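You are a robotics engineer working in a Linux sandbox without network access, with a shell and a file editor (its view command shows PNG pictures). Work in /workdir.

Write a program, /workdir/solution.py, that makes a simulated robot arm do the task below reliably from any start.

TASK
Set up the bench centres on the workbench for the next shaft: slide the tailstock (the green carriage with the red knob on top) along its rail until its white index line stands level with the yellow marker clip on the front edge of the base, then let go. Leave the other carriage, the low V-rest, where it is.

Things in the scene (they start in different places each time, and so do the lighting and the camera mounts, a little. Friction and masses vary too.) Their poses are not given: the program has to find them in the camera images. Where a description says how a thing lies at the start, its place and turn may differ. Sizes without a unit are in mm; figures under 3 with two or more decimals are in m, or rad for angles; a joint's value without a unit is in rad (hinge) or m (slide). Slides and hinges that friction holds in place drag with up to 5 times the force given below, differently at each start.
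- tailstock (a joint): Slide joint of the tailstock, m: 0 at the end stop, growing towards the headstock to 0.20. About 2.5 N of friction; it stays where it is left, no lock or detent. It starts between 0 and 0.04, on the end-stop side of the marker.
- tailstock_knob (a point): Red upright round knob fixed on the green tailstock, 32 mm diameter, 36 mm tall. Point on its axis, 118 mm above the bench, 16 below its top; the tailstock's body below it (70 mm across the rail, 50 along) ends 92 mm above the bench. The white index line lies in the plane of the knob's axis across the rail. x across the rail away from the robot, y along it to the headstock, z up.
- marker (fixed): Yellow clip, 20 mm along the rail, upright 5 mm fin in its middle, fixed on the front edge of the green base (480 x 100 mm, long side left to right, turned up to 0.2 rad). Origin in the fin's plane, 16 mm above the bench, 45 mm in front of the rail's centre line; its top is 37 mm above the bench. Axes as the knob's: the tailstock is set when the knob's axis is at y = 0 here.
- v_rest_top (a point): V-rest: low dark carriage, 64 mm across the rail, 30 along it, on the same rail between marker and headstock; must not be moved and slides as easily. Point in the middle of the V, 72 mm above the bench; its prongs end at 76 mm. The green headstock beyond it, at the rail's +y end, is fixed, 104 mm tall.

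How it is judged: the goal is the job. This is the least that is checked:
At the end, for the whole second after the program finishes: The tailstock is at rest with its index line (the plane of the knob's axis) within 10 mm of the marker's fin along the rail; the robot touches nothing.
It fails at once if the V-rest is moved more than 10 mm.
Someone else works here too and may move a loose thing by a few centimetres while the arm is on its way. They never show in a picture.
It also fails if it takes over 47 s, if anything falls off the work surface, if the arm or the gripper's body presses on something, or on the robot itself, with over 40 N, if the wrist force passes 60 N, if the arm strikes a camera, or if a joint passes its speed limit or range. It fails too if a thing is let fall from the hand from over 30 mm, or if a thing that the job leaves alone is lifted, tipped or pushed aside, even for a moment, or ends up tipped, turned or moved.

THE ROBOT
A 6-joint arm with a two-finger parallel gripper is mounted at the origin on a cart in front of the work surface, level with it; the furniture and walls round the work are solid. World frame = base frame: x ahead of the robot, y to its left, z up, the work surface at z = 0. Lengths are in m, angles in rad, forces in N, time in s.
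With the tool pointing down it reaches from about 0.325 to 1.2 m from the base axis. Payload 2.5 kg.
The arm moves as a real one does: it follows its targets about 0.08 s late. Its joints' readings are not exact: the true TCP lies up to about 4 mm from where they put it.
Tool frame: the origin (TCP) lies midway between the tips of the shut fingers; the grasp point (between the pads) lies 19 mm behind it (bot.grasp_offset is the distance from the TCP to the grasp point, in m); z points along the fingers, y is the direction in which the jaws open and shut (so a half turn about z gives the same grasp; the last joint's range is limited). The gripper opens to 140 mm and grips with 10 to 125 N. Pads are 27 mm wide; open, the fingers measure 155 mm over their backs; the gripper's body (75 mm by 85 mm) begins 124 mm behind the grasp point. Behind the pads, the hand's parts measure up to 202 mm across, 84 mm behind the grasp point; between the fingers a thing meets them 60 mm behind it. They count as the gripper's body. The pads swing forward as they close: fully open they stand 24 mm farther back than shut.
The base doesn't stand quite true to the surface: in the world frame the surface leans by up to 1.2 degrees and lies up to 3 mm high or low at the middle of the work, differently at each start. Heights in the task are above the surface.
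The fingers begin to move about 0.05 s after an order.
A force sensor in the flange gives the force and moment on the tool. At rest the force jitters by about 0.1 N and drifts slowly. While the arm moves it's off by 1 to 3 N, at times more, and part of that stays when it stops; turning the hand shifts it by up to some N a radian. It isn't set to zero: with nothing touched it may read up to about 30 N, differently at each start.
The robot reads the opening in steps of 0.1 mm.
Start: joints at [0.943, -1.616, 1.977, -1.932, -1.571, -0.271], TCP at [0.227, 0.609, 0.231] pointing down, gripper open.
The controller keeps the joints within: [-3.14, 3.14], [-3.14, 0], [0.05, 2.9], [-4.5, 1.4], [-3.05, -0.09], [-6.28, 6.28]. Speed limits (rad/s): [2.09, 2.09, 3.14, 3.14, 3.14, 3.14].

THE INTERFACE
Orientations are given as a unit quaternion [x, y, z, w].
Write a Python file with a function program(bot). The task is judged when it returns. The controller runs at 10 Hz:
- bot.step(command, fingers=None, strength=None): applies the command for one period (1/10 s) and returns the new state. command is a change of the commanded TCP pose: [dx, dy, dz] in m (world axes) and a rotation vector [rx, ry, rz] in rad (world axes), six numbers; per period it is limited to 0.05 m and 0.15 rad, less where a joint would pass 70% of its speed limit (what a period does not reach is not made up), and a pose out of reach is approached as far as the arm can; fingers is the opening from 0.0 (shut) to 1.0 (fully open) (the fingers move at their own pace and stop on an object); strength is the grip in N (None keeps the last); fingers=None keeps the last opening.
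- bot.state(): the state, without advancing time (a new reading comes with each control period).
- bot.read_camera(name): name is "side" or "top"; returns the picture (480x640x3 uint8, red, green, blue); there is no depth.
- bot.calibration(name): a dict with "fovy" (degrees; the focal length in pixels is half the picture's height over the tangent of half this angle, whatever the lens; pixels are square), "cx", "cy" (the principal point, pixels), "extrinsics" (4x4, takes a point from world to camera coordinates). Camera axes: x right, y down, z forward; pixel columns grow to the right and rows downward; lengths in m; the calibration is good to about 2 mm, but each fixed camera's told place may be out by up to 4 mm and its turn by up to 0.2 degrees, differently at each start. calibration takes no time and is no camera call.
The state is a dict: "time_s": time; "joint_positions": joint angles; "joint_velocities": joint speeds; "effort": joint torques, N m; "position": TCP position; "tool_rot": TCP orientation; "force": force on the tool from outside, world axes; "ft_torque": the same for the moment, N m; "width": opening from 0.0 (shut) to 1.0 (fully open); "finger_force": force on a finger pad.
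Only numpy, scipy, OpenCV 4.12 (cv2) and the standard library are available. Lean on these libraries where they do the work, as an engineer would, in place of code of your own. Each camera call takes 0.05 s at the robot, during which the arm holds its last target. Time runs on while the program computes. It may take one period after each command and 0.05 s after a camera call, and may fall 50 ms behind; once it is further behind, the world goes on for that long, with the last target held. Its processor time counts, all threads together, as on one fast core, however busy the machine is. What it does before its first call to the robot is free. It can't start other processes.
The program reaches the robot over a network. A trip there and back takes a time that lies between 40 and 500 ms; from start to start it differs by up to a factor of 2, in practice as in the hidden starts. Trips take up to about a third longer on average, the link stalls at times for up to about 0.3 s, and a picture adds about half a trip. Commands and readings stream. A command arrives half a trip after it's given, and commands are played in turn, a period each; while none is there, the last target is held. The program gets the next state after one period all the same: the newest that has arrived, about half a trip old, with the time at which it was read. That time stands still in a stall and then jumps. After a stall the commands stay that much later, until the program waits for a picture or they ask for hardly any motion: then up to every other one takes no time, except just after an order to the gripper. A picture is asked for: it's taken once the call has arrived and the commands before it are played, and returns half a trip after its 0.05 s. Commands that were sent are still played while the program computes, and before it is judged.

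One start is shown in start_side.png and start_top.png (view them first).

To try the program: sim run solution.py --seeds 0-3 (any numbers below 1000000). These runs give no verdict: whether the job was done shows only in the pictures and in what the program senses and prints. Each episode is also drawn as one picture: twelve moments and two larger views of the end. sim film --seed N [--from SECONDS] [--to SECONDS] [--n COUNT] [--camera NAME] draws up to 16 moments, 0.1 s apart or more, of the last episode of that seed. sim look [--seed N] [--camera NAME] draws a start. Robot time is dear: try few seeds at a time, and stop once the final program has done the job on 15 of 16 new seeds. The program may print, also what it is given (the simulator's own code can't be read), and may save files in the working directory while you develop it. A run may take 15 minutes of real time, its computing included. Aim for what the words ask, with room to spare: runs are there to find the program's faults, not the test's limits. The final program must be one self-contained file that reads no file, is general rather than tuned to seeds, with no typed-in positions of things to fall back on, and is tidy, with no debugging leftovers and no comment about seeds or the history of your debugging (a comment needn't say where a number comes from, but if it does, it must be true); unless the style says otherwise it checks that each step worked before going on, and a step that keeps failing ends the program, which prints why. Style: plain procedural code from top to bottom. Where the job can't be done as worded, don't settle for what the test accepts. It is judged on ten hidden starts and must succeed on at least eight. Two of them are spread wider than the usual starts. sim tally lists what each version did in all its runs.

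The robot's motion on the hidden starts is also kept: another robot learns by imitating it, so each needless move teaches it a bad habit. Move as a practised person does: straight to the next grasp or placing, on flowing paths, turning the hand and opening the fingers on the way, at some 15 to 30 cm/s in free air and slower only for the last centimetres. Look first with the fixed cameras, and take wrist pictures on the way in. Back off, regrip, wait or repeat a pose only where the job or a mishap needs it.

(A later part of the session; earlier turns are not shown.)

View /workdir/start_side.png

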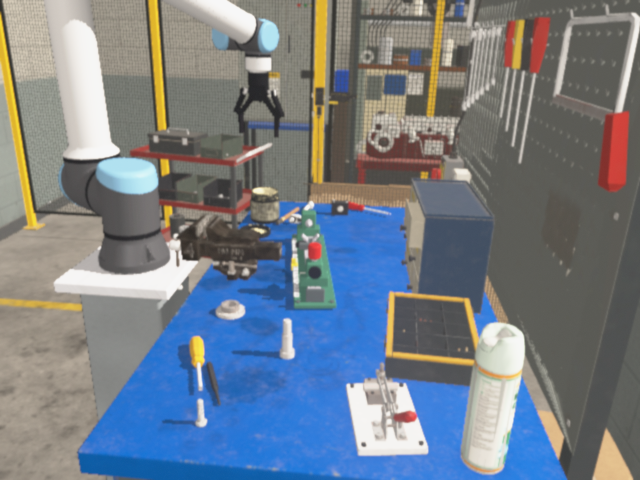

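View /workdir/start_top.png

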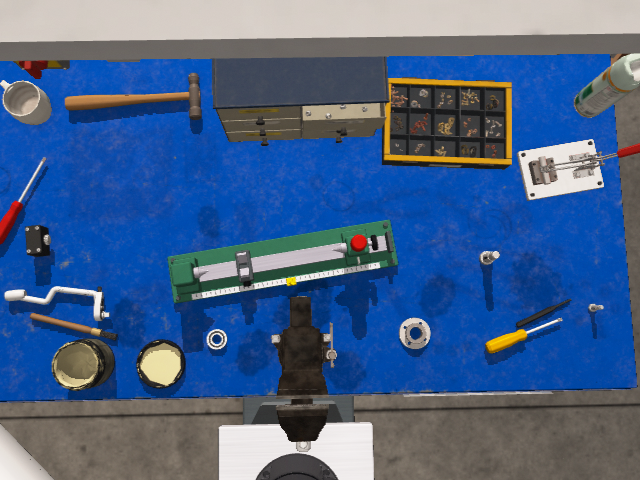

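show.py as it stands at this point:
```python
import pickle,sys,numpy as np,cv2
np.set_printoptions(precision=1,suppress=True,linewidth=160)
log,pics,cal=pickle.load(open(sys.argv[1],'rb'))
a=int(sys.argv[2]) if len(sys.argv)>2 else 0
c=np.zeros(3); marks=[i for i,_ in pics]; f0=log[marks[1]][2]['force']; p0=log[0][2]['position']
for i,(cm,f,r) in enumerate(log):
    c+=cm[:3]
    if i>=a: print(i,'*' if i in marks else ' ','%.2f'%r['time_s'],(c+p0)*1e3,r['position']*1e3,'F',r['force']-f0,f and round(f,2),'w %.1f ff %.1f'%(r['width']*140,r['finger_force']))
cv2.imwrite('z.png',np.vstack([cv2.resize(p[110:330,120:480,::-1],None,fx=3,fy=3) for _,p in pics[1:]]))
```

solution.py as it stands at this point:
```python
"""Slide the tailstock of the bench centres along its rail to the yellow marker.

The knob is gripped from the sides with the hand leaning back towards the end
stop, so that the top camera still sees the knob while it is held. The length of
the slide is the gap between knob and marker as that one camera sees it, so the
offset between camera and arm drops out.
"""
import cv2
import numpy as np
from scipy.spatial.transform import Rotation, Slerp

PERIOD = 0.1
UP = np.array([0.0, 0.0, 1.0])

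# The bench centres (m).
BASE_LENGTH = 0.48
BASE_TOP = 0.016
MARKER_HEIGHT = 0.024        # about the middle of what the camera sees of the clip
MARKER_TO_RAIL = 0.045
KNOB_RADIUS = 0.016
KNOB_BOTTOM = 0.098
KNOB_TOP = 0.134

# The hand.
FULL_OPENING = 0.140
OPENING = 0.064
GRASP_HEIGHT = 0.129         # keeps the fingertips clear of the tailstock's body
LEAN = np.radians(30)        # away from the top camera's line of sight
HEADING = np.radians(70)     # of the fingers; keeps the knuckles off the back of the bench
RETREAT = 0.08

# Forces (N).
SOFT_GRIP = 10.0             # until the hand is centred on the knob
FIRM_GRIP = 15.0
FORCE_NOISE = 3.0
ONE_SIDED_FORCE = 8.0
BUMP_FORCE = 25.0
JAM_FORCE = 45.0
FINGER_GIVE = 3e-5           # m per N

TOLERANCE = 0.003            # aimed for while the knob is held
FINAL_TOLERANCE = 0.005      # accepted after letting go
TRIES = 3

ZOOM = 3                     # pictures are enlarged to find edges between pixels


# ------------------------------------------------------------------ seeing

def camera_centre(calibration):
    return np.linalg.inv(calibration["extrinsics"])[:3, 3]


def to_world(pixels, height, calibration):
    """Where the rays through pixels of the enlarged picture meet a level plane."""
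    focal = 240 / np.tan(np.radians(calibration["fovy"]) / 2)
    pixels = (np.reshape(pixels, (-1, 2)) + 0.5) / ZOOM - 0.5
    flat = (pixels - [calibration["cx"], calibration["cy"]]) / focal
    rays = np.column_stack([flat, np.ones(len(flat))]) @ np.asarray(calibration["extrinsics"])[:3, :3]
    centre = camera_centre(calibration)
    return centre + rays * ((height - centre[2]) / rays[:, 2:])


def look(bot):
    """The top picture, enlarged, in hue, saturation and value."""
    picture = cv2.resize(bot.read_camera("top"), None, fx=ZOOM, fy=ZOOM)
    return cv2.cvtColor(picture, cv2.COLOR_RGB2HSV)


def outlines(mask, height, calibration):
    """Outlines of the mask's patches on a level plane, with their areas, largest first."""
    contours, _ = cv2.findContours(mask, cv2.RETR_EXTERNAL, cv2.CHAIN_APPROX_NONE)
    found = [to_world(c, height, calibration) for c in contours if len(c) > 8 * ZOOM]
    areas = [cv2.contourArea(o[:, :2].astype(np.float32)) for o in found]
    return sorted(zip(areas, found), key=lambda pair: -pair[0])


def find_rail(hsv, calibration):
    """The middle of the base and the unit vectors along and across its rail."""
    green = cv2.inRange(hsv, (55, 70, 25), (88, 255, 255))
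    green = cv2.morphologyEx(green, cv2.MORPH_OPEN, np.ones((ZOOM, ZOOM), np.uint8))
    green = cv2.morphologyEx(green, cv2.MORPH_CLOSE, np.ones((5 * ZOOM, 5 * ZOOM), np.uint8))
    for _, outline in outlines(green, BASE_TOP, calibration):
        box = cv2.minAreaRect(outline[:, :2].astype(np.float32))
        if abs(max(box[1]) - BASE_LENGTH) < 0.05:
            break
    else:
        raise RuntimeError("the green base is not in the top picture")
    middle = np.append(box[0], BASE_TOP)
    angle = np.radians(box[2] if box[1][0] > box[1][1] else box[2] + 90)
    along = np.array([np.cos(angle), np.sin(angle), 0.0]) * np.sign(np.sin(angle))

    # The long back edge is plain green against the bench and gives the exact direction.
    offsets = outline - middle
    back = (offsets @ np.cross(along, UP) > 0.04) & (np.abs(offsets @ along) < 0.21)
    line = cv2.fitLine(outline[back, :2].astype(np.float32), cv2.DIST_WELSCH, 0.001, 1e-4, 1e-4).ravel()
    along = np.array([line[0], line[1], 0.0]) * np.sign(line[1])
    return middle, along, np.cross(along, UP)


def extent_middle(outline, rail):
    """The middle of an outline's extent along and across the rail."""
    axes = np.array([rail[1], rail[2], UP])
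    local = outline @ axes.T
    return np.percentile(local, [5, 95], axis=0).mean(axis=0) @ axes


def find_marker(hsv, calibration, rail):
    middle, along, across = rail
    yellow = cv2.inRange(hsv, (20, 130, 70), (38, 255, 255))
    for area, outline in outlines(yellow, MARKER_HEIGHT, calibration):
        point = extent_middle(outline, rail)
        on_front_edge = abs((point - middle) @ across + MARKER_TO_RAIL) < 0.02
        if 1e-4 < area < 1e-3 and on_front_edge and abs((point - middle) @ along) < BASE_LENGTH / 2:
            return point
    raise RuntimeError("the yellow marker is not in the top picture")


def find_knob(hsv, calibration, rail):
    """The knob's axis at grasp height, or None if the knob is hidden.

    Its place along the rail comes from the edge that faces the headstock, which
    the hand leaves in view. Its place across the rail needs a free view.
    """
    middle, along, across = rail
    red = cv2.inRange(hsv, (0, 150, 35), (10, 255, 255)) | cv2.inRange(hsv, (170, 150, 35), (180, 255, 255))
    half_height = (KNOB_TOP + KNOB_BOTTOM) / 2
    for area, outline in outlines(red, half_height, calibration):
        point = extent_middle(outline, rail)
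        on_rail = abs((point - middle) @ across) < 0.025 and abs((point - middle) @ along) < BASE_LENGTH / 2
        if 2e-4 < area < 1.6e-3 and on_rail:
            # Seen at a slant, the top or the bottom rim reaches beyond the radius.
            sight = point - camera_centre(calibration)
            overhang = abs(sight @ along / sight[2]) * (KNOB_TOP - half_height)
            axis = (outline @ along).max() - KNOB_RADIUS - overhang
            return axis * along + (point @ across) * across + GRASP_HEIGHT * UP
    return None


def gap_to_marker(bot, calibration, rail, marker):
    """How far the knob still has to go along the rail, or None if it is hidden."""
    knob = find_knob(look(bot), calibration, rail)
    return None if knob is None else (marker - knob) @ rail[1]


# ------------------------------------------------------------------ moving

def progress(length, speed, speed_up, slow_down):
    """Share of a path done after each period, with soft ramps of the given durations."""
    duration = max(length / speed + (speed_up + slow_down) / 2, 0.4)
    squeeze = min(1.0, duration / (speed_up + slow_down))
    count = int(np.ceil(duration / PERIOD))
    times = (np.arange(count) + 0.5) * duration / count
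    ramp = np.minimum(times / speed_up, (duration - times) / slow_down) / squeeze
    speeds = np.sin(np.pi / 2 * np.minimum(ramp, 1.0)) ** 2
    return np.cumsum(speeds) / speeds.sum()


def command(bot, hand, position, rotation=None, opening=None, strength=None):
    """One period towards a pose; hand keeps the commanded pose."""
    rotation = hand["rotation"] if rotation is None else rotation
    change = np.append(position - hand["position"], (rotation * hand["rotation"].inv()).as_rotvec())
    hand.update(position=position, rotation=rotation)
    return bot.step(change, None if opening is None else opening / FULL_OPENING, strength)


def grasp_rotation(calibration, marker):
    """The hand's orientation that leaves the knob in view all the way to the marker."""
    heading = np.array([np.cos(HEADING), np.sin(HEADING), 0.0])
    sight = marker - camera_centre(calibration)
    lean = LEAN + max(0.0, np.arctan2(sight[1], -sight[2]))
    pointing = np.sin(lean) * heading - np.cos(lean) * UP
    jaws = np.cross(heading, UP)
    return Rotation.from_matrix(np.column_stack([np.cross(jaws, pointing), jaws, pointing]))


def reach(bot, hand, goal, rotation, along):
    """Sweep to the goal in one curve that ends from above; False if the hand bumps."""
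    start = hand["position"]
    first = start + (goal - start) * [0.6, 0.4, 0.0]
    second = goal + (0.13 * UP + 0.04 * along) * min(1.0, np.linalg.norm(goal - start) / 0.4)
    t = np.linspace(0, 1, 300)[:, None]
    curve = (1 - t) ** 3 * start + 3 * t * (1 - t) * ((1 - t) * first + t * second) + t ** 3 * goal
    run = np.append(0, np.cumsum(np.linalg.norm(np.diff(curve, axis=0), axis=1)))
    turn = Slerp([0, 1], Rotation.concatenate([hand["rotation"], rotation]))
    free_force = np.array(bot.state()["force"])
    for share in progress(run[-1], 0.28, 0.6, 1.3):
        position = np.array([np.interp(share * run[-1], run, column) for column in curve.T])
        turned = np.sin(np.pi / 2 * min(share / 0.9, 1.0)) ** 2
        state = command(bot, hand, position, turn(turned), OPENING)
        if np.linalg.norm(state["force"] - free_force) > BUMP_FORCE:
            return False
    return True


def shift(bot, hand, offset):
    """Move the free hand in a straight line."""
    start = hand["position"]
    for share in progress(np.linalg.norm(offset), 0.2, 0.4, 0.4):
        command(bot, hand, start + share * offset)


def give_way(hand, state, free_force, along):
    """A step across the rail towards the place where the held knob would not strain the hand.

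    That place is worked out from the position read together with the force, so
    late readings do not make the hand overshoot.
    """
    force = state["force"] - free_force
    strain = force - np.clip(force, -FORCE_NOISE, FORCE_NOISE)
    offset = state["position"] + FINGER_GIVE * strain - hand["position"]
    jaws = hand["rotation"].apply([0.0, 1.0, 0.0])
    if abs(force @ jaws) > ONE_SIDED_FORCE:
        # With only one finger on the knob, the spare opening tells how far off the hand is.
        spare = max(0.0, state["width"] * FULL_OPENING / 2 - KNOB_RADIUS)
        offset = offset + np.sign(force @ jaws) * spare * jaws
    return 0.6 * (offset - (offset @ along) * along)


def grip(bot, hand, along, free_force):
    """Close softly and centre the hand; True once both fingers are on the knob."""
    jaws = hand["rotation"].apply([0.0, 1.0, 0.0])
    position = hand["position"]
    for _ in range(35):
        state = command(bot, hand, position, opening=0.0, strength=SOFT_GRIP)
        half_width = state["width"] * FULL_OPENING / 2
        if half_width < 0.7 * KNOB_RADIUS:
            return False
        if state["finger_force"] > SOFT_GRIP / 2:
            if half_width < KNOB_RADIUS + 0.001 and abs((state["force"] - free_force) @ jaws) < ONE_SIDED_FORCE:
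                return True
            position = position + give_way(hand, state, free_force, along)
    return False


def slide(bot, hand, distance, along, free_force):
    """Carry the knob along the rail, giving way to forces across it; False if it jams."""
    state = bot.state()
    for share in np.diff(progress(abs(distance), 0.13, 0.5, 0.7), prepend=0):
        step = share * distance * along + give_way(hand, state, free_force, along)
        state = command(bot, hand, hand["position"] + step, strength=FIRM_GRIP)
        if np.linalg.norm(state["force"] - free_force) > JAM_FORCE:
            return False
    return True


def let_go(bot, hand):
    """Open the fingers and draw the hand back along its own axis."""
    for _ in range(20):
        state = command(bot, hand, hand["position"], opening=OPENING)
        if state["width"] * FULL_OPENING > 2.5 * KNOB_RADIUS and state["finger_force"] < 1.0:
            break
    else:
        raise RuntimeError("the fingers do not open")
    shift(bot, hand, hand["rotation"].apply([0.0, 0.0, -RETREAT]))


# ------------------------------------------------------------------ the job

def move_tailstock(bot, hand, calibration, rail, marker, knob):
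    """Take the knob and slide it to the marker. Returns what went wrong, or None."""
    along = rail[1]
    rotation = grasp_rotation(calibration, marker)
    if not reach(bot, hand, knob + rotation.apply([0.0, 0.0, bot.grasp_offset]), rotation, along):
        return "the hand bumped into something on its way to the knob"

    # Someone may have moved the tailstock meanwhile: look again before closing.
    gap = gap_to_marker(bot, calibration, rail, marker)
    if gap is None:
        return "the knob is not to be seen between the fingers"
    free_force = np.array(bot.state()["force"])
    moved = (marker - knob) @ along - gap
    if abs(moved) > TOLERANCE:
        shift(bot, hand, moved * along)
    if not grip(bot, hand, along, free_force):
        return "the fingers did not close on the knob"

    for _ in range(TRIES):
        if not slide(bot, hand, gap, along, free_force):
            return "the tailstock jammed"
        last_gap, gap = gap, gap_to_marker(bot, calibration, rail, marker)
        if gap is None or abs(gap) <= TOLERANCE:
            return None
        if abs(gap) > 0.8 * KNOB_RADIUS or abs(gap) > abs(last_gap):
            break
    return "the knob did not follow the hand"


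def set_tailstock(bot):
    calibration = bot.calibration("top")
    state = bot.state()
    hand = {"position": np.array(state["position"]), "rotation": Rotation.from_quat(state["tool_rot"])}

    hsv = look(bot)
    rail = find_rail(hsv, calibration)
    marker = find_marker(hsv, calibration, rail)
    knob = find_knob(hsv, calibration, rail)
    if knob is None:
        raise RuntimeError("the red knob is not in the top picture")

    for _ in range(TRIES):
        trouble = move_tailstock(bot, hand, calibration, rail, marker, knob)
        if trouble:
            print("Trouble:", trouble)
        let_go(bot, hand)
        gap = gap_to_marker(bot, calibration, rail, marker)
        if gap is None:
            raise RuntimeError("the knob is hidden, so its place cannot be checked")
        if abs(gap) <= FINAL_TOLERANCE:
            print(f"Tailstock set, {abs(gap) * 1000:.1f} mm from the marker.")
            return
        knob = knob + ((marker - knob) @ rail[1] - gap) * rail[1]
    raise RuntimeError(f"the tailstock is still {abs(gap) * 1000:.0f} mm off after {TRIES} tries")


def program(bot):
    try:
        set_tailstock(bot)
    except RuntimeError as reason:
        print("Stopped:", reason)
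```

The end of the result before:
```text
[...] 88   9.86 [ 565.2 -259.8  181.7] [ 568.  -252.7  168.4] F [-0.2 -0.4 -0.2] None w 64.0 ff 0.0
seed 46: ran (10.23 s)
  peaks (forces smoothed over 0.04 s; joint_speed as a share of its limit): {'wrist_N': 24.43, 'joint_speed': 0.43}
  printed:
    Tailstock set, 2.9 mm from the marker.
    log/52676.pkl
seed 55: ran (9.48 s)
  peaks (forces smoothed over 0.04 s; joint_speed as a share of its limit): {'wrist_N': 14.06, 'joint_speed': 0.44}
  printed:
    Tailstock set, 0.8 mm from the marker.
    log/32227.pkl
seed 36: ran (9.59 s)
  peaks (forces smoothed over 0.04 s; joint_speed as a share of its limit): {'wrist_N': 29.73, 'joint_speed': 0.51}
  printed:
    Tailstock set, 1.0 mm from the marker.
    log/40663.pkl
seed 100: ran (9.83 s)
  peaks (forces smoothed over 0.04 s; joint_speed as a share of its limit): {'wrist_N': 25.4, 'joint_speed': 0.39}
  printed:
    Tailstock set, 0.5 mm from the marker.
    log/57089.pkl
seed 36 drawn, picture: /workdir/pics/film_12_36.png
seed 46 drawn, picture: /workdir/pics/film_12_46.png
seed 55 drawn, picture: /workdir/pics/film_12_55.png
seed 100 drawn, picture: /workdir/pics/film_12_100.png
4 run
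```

```bash
cd /workdir; python3 show.py log/59152.pkl 30; python3 - <<'E'
import pickle,numpy as np,glob
np.set_printoptions(precision=3,suppress=True,linewidth=150)
log,_,_=pickle.load(open('log/59152.pkl','rb'))
for i in range(0,len(log),3): print(i,log[i][2]['joint_positions'],log[i][2]['effort'])
for f in glob.glob('log/*'):
    log,_,_=pickle.load(open(f,'rb')); q=np.array([l[2]['joint_positions'] for l in log]); i=q[:,0].argmin(); print(f,q[i], q[:,1].min(),q[:,1].max())
E
sim film --seed 9 --from 3 --to 7.8 --n 6
```

View /workdir/pics/film_8_9.png

```text
picture: /workdir/pics/part_0_9.png
Traceback (most recent call last):
  File "/workdir/show.py", line 3, in <module>
    log,pics,cal=pickle.load(open(sys.argv[1],'rb'))
                             ~~~~^^^^^^^^^^^^^^^^^^
FileNotFoundError: [Errno 2] No such file or directory: 'log/59152.pkl'
Traceback (most recent call last):
  File "<stdin>", line 3, in <module>
FileNotFoundError: [Errno 2] No such file or directory: 'log/59152.pkl'
```

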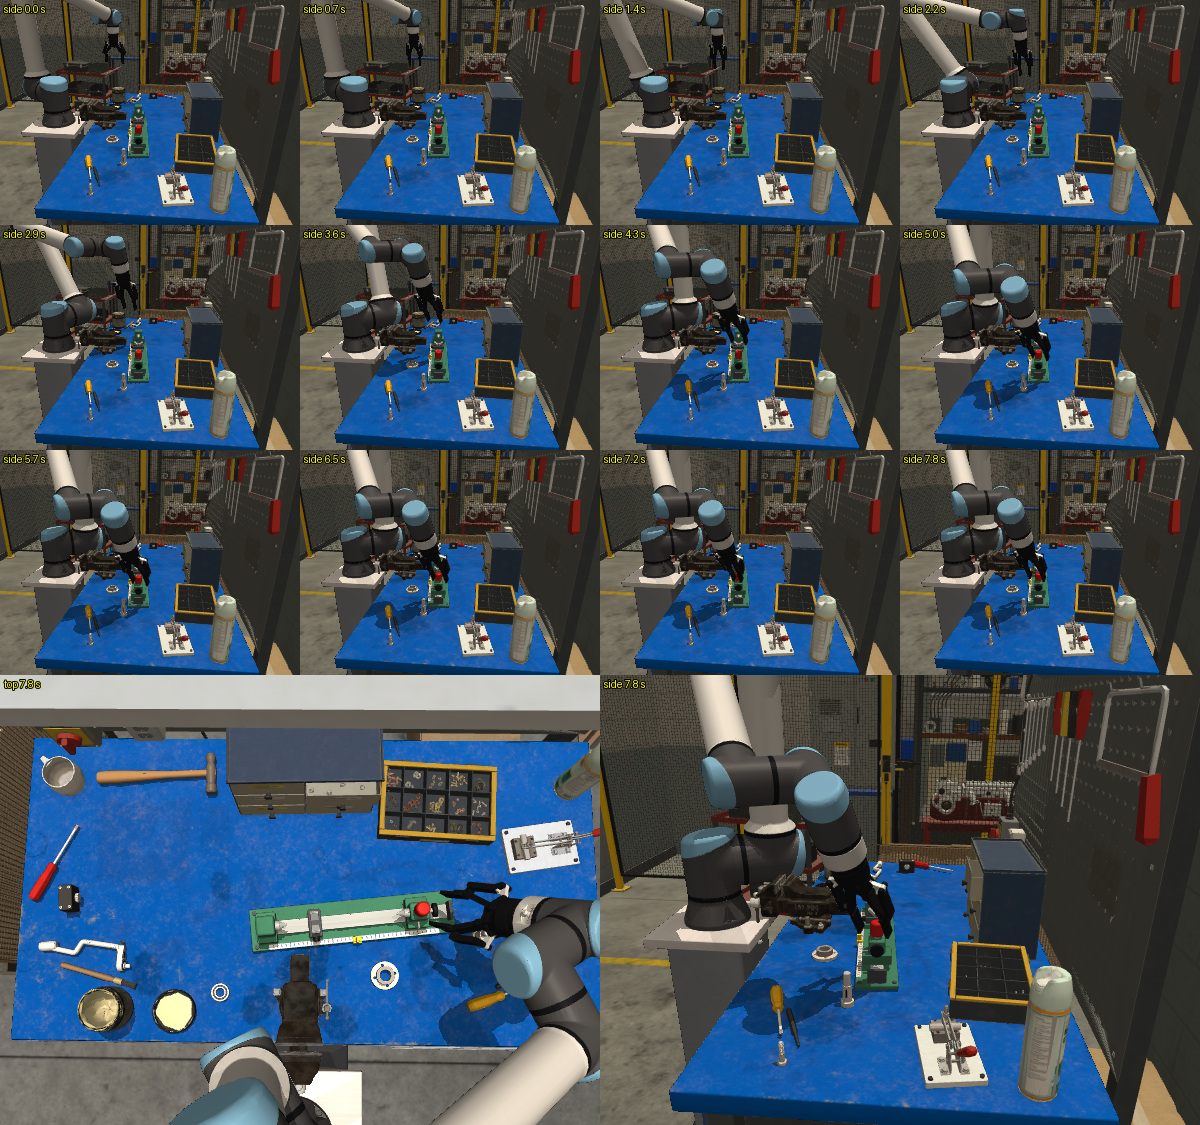

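```bash
cd /workdir; python3 - <<'E'
import pickle,numpy as np,glob
from scipy.spatial.transform import Rotation as R
from scipy.optimize import least_squares
S=[l[2] for f in glob.glob('log/*') for l in pickle.load(open(f,'rb'))[0]]
P=np.array([s['position'] for s in S]);Z=R.from_quat([s['tool_rot'] for s in S]).apply([0,0,1]);q=np.array([s['joint_positions'][0] for s in S])
def r(x):
    w=P-x[0]*Z; return np.arctan2(w[:,1],w[:,0])-np.arcsin(x[1]/np.hypot(w[:,0],w[:,1]))-q
o=least_squares(r,[.36,.17]);print(o.x,abs(o.fun).max(),q.min())
s=open('solution.py').read()
a=s.index('def grasp_rotation'); b=s.index('def reach')
s=s[:a]+'''def base_angle(position, pointing):
    """The first joint's angle for a TCP position and a direction of the fingers."""
    x, y, _ = position - WRIST_TO_TCP * pointing
    return np.arctan2(y, x) - np.arcsin(WRIST_OFFSET / np.hypot(x, y))


def grasp_rotation(calibration, knob, marker):
    """A hand orientation that leaves the knob in view all the way to the marker.

    The roomy posture is given up only as far as the shoulder's clearance demands.
    """
    sight = marker - camera_centre(calibration)
    for heading, lean in np.linspace(ROOMY_POSTURE, TIGHT_POSTURE, 15):
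        lean += np.arctan2(sight[1], -sight[2])
        forward = np.array([np.cos(heading), np.sin(heading), 0.0])
        pointing = np.sin(lean) * forward - np.cos(lean) * UP
        if base_angle(knob, pointing) > LEAST_BASE_ANGLE:
            break
    jaws = np.cross(forward, UP)
    return Rotation.from_matrix(np.column_stack([np.cross(jaws, pointing), jaws, pointing]))


'''+s[b:]
s=s.replace('grasp_rotation(calibration, marker)','grasp_rotation(calibration, knob, marker)')
s=s.replace('''LEAN = np.radians(30)        # away from the top camera's line of sight
HEADING = np.radians(70)     # of the fingers; keeps the knuckles off the back of the bench
RETREAT = 0.08
''','''RETREAT = 0.08

# Postures: the fingers' heading, and their lean away from the top camera's line of sight.
ROOMY_POSTURE = np.radians([70, 30])     # keeps the knuckles away from the back of the bench
TIGHT_POSTURE = np.radians([100, 20])    # needs less swing of the arm to the right

# The arm.
WRIST_TO_TCP = 0.36
WRIST_OFFSET = 0.174         # sideways from the plane of the arm
LEAST_BASE_ANGLE = -0.90     # farther right, the shoulder comes near the vice
''')
open('solution.py','w').write(s)
E
sed -i 's/    p=_P(bot)/    p=_P(bot); cal=bot.calibration("top")/; s/p.pics,bot.calibration("top"))/p.pics,cal)/' wrap.txt
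cat solution.py wrap.txt > dev.py
cat dev.py - > dist.py <<E
_fk=find_knob; _n=[0]
def find_knob(h,c,r):
    k=_fk(h,c,r); _n[0]+=1
    return k+(-0.035)*r[1] if _n[0]==1 else k
E
sim run dist.py --seeds 9; python3 show.py $(ls -t log/*|head -1) 38
```

View /workdir/z.png

```text
[0.360416 0.174   ] 5.551115123125783e-16 -1.0472262054246928
seed 9: ran (12.31 s)
  peaks (forces smoothed over 0.04 s; joint_speed as a share of its limit): {'wrist_N': 23.75, 'joint_speed': 0.38}
  printed:
    Tailstock set, 0.8 mm from the marker.
    log/59152.pkl
seed 9 drawn, picture: /workdir/pics/film_13_9.png
1 run
38   4.15 [ 519.9 -308.4  152.1] [ 507.3 -249.7  178.8] F [0.3 0.4 0.7] 0.46 w 64.0 ff 0.0
39   4.24 [ 522.5 -321.5  142.1] [ 511.9 -270.6  171.1] F [ 0.4 -0.4  0.5] 0.46 w 64.0 ff 0.0
40   4.34 [ 524.3 -330.9  132.6] [ 516.2 -290.7  162.1] F [0.  0.5 0.2] 0.46 w 64.0 ff 0.0
41   4.45 [ 525.3 -336.9  124.4] [ 520.  -308.9  151.5] F [ 0.8  0.1 -0.2] 0.46 w 64.0 ff 0.0
42   4.53 [ 525.8 -340.3  118.2] [ 522.2 -319.9  143.2] F [-0.2 -0.8  0.6] 0.46 w 64.0 ff 0.0
43   4.62 [ 526.1 -342.1  114. ] [ 523.9 -329.1  134.5] F [ 0.1 -0.4 -0.3] 0.46 w 64.0 ff 0.0
44   4.74 [ 526.2 -342.9  111.8] [ 525.2 -336.5  124.8] F [ 0.4 -1.1 -0.5] 0.46 w 64.0 ff 0.0
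45   4.85 [ 526.2 -343.1  110.9] [ 525.7 -340.2  118. ] F [-0.  -0.1 -0.5] 0.46 w 64.0 ff 0.0
46   4.94 [ 526.2 -343.1  110.8] [ 526.  -341.9  114.2] F [-0.5  0.  -0.1] 0.46 w 64.0 ff 0.0
47 * 5.42 [ 526.1 -342.4  110.8] [ 526.2 -343.1  110.8] F [0. 0. 0.] None w 64.0 ff 0.0
48   5.52 [ 525.5 -336.6  110.8] [ 526.2 -343.1  110.8] F [-0.1  0.1  0.3] None w 64.0 ff 0.0
49   5.62 [ 524.3 -325.7  110.8] [ 526.2 -342.8  110.8] F [-0.3 -0.2  0.6] None w 64.0 ff 0.0
50   5.72 [ 523.1 -314.9  110.8] [ 525.9 -340.4  110.8] F [ 0.5 -1.5 -0.3] None w 64.0 ff 0.0
51   5.82 [ 522.5 -309.1  110.8] [ 525.1 -333.1  110.8] F [ 0.3 -0.8 -0.4] None w 64.0 ff 0.0
52   5.92 [ 522.4 -308.3  110.8] [ 523.9 -322.4  110.8] F [-0.5 -0.  -0. ] None w 64.0 ff 0.0
53   6.02 [ 522.4 -308.3  110.8] [ 522.9 -313.3  110.9] F [0.7 0.8 0.1] 0.0 w 64.0 ff 0.0
54   6.12 [ 522.4 -308.3  110.8] [ 522.4 -309.   110.9] F [-0.3  0.1 -0.2] 0.0 w 64.0 ff 0.0
55   6.18 [ 522.4 -308.3  110.8] [ 522.4 -308.3  110.9] F [-0.3 -0.1 -0.2] 0.0 w 63.1 ff 0.0
56   6.31 [ 522.4 -308.3  110.8] [ 521.6 -308.5  111. ] F [-17.9  -1.4  15. ] 0.0 w 43.5 ff 8.9
57   6.39 [ 518.3 -308.7  111.1] [ 521.4 -308.5  111. ] F [-18.   -1.4  14. ] 0.0 w 43.0 ff 9.0
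58   6.53 [ 516.6 -308.9  111.3] [ 521.4 -308.6  111. ] F [-17.9  -1.5  13.9] 0.0 w 42.9 ff 9.0
59   6.61 [ 516.  -309.   111.3] [ 520.4 -308.8  111.1] F [-16.6  -2.3  14.4] 0.0 w 41.2 ff 8.9
60   6.72 [ 515.7 -309.   111.4] [ 517.2 -309.4  111.5] F [-17.6  -4.1  15. ] 0.0 w 34.6 ff 9.1
61   6.82 [ 515.5 -309.   111.7] [ 515.7 -309.7  111.7] F [-17.6  -4.3  15. ] 0.0 w 31.5 ff 9.2
62   6.91 [ 515.4 -309.1  111.9] [ 515.3 -309.8  111.8] F [-12.   -4.8  10.4] 0.0 w 31.0 ff 9.4
63   7.01 [ 515.1 -309.1  112. ] [ 515.2 -309.7  111.8] F [-8.8 -5.5  5.9] 0.0 w 31.0 ff 9.6
64   7.12 [ 515.1 -309.1  112. ] [ 515.1 -309.7  111.9] F [-5.3 -6.9 -0.2] 0.0 w 30.9 ff 9.8
65   7.20 [ 515.  -308.8  111.9] [ 515.  -309.7  112. ] F [-2.5 -7.7 -3.5] None w 30.9 ff 9.9
66   7.32 [ 514.7 -306.3  112. ] [ 515.  -309.7  112. ] F [-0.5 -7.2 -4.9] None w 30.9 ff 10.0
67   7.41 [ 514.  -300.3  111.9] [ 515.  -309.7  112. ] F [ 0.1 -7.7 -3.9] None w 30.4 ff 17.3
68   7.52 [ 512.9 -290.7  112. ] [ 515. -309.  112.] F [ 0.7 -9.6 -5.7] None w 30.4 ff 17.2
69   7.62 [ 511.6 -278.6  112. ] [ 514.6 -306.   112. ] F [ 0.8 -9.4 -6. ] None w 30.4 ff 17.2
70   7.71 [ 510.2 -266.   111.9] [ 514.  -300.2  112. ] F [ 1.6 -9.4 -6.9] None w 30.4 ff 17.1
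71   7.82 [ 508.8 -253.4  111.9] [ 512.7 -289.4  111.8] F [  1.8  -9.  -10. ] None w 30.4 ff 17.0
72   7.92 [ 507.4 -240.9  111.7] [ 511.3 -277.4  111.8] F [  1.1  -9.4 -11. ] None w 30.4 ff 16.9
73   8.02 [ 506.  -228.3  111.6] [ 509.9 -264.8  111.7] F [  2.   -9.2 -11.9] None w 30.4 ff 16.8
74   8.11 [ 504.5 -215.7  111.5] [ 508.6 -253.2  111.6] F [  1.   -9.  -11.4] None w 30.4 ff 16.8
75   8.18 [ 503.1 -203.2  111.4] [ 507.5 -243.8  111.5] F [  1.8  -9.7 -11.1] None w 30.4 ff 16.8
76   8.32 [ 501.7 -190.6  111.3] [ 505.5 -226.   111.4] F [  1.1  -9.4 -10.4] None w 30.4 ff 16.9
77   8.38 [ 500.3 -178.   111.2] [ 504.7 -218.7  111.3] F [  1.6  -9.4 -10.6] None w 30.4 ff 16.9
78   8.52 [ 498.9 -165.8  111.1] [ 502.8 -201.9  111.2] F [ 0.7 -9.4 -9.4] None w 30.4 ff 16.9
79   8.61 [ 497.6 -154.8  111.1] [ 501.4 -190.4  111.1] F [  0.7  -9.  -10.8] None w 30.4 ff 16.9
80   8.70 [ 496.6 -146.2  111. ] [ 500.2 -178.9  111. ] F [  0.8  -8.4 -10.4] None w 30.4 ff 16.9
81   8.82 [ 495.9 -140.1  110.9] [ 498.6 -164.9  111. ] F [ 1.6 -8.8 -9.3] None w 30.4 ff 17.0
82   8.92 [ 495.5 -136.8  110.8] [ 497.4 -154.3  110.9] F [ 2.  -8.3 -8.7] None w 30.4 ff 17.0
83   9.02 [ 495.4 -135.5  110.8] [ 496.5 -146.1  110.8] F [ 1.2 -8.2 -8.3] None w 30.4 ff 17.1
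84   9.12 [ 495.3 -135.3  110.7] [ 495.8 -140.4  110.8] F [ 1.  -8.7 -7.5] None w 30.4 ff 17.1
85 * 9.57 [ 495.3 -135.3  110.7] [ 495.3 -136.   110.7] F [ 0.6 -8.6 -5.7] 0.46 w 30.4 ff 17.3
86   9.66 [ 495.3 -135.3  110.7] [ 495.3 -136.   110.7] F [ 0.7 -8.5 -5.8] 0.46 w 30.4 ff 17.3
87   9.76 [ 495.3 -135.3  110.7] [ 495.3 -135.5  110.7] F [-0.1 -0.1  0.2] 0.46 w 40.3 ff 0.0
88   9.88 [ 495.3 -135.5  111.4] [ 495.3 -135.3  110.7] F [-0.2 -0.2 -0.1] None w 63.7 ff 0.0
89   9.95 [ 495.6 -137.1  117.4] [ 495.3 -135.3  110.7] F [-0.  -0.1 -0.1] None w 64.0 ff 0.0
90   10.07 [ 496.2 -140.6  130.8] [ 495.3 -135.4  111. ] F [-0.3 -0.2 -0.2] None w 64.0 ff 0.0
91   10.18 [ 497.1 -145.4  149.4] [ 495.3 -136.2  114.3] F [ 0.2  0.6 -0.7] None w 64.0 ff 0.0
92   10.25 [ 498.  -150.3  168. ] [ 495.4 -137.5  119.7] F [ 0.   0.7 -1.9] None w 64.0 ff 0.0
93   10.34 [ 498.6 -153.8  181.3] [ 496.1 -140.8  132.2] F [-0.1  0.1 -1.6] None w 64.0 ff 0.0
94   10.47 [ 498.8 -155.3  187.3] [ 497.4 -147.   155.3] F [-0.5  0.  -1.5] None w 64.0 ff 0.0
95   10.58 [ 498.9 -155.5  188. ] [ 498.4 -151.8  173.2] F [-0.1 -0.1 -0.1] None w 64.0 ff 0.0
```

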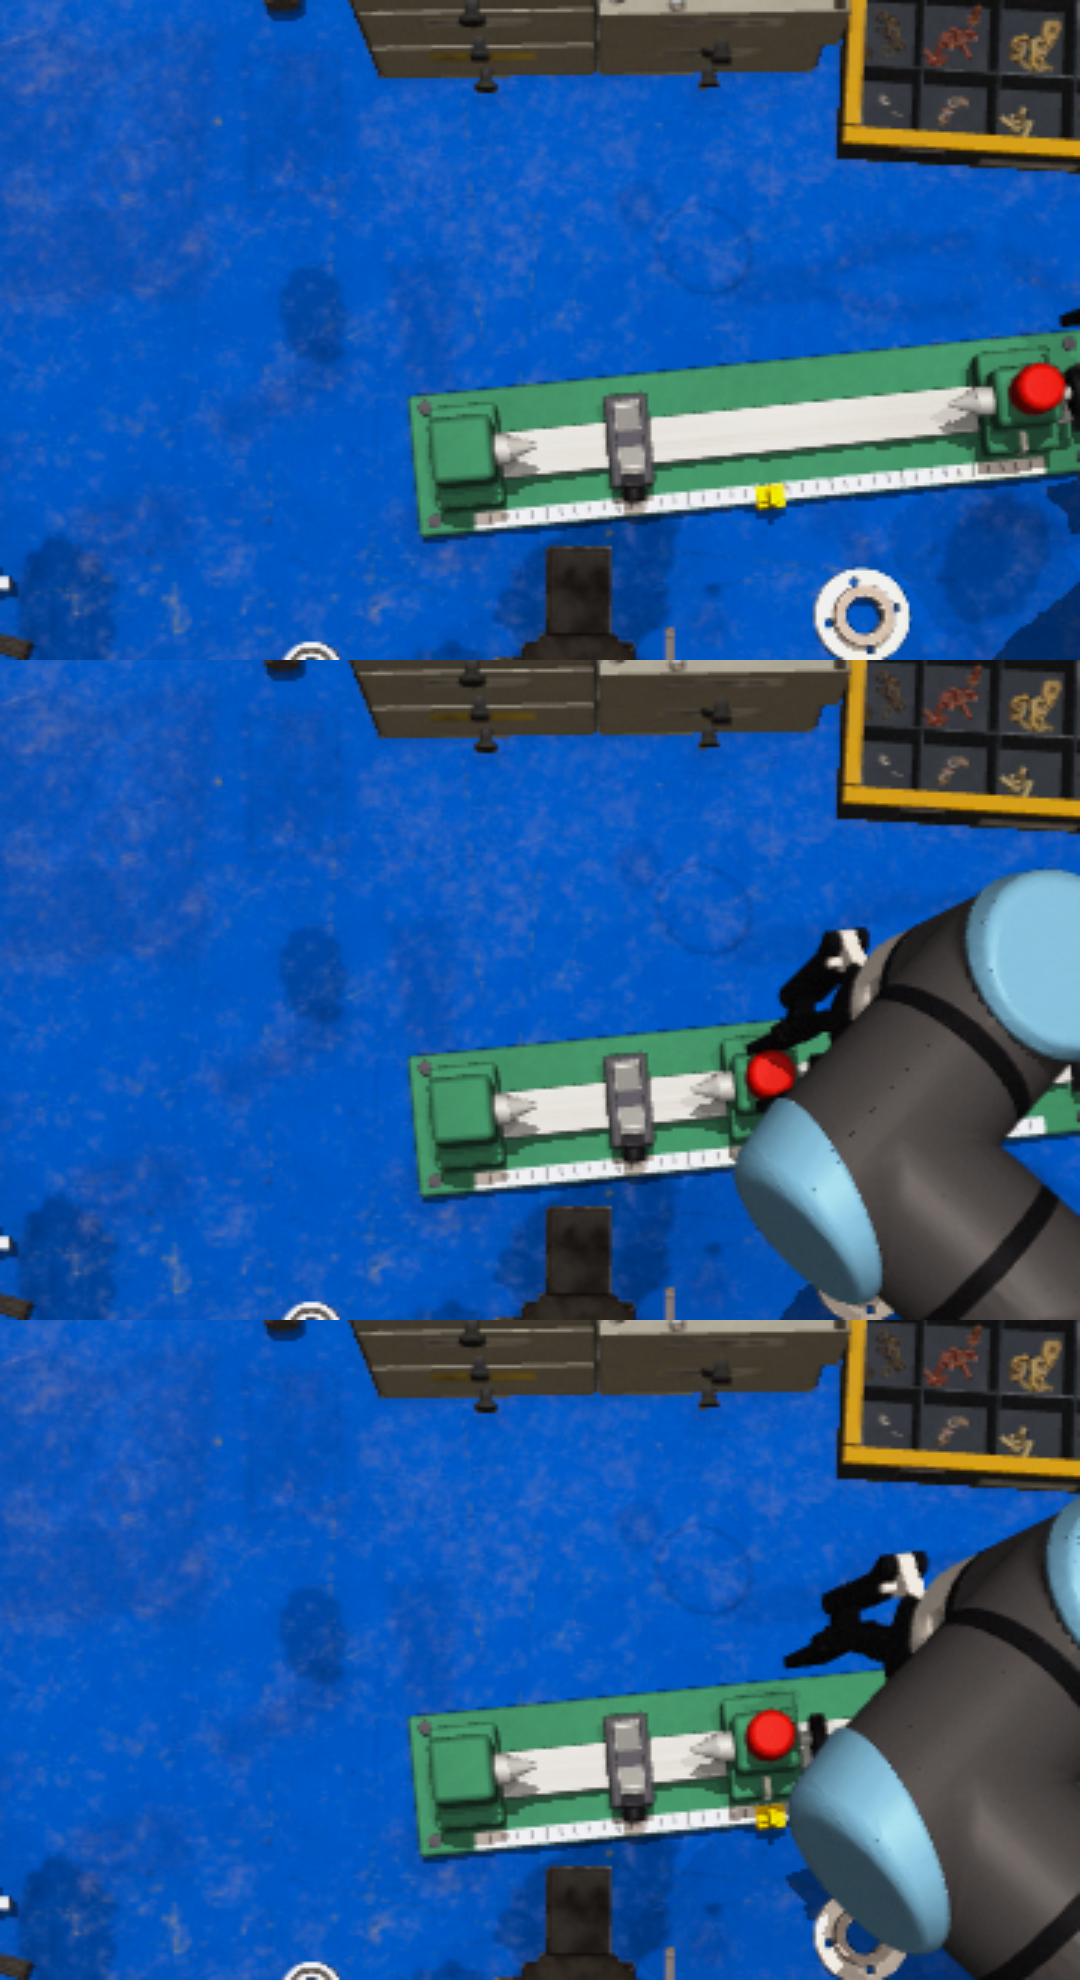

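```bash
cd /workdir; python3 - <<'E'
s=open('solution.py').read()
s=s.replace('2e-4 < area < 1.6e-3 and on_rail','4.5e-4 < area < 1.6e-3 and on_rail')
s=s.replace("or None if the knob is hidden.\n\n    Its place","or None if about half the knob or more is hidden.\n\n    Its place")
s=s.replace('''    """Move the free hand in a straight line."""
    start = hand["position"]
    for share in progress(np.linalg.norm(offset), 0.2, 0.4, 0.4):
        command(bot, hand, start + share * offset)
''','''    """Move the open hand a short way; the part along the jaws leads, to clear the knob."""
    start = hand["position"]
    jaws = hand["rotation"].apply([0.0, 1.0, 0.0])
    sideways = (offset @ jaws) * jaws
    for share in progress(np.linalg.norm(offset), 0.2, 0.4, 0.4):
        command(bot, hand, start + share * (offset - sideways) + (1 - (1 - share) ** 3) * sideways)
''')
s=s.replace('np.radians([100, 20]) ','np.radians([95, 22])  ').replace('LEAST_BASE_ANGLE = -0.90','LEAST_BASE_ANGLE = -0.92')
open('solution.py','w').write(s)
E
cat > st.py <<'E'
import solution as S,pickle,cv2,numpy as np,glob,sys,os
for f in sorted(glob.glob('log/*'),key=os.path.getmtime)[-int(sys.argv[1]):]:
    log,pics,cal=pickle.load(open(f,'rb'))
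    H=[cv2.cvtColor(cv2.resize(p,None,fx=3,fy=3),cv2.COLOR_RGB2HSV) for _,p in pics]
    r=S.find_rail(H[0],cal); m=S.find_marker(H[0],cal,r); K=[S.find_knob(h,cal,r) for h in H]
    c=np.cumsum([l[0][:3] for l in log],0); i=[n for n,l in enumerate(log) if l[1]==0.0]
    q=np.array([l[2]['joint_positions'] for l in log])
    print(f,K[0][:2].round(3),'centring %.1f in %d'%(1e3*(c[i[-1]]-c[i[0]])@r[2],len(i)),'gaps',[None if k is None else round(1e3*float((m-k)@r[1]),1) for k in K],'q1 %.2f'%q[:,0].min(),'pause %.2f'%(log[pics[1][0]][2]['time_s']-log[pics[1][0]-1][2]['time_s']))
E
python3 st.py 20
```

```text
log/87012.pkl [ 0.635 -0.079] centring 0.0 in 15 gaps [113.1, 113.0, -0.1, -0.3] q1 -0.61 pause 0.47
log/40096.pkl [ 0.67  -0.087] centring -5.4 in 11 gaps [100.3, 100.3, 1.4, 1.4] q1 -0.67 pause 0.49
log/63003.pkl [0.535 0.007] centring -4.6 in 11 gaps [140.1, 140.1, 0.5, 0.4] q1 -0.75 pause 0.53
log/38607.pkl [ 0.595 -0.334] centring -5.2 in 11 gaps [105.1, 105.1, 1.9, 1.9] q1 -0.99 pause 0.50
log/32227.pkl [ 0.566 -0.105] centring 0.5 in 5 gaps [158.2, 158.2, -0.8, -0.8] q1 -0.81 pause 0.33
log/52676.pkl [ 0.576 -0.222] centring -7.0 in 10 gaps [88.0, 88.0, 2.9, 2.9] q1 -0.92 pause 0.38
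log/40663.pkl [ 0.476 -0.214] centring 0.0 in 3 gaps [134.3, 134.3, -1.0, -1.0] q1 -1.05 pause 0.33
log/57089.pkl [ 0.613 -0.098] centring -5.5 in 9 gaps [120.7, 120.7, 0.9, 0.5] q1 -0.74 pause 0.35
log/59152.pkl [ 0.523 -0.313] centring -7.4 in 12 gaps [175.0, 174.9, -0.8, -0.8] q1 -0.93 pause 0.48
```

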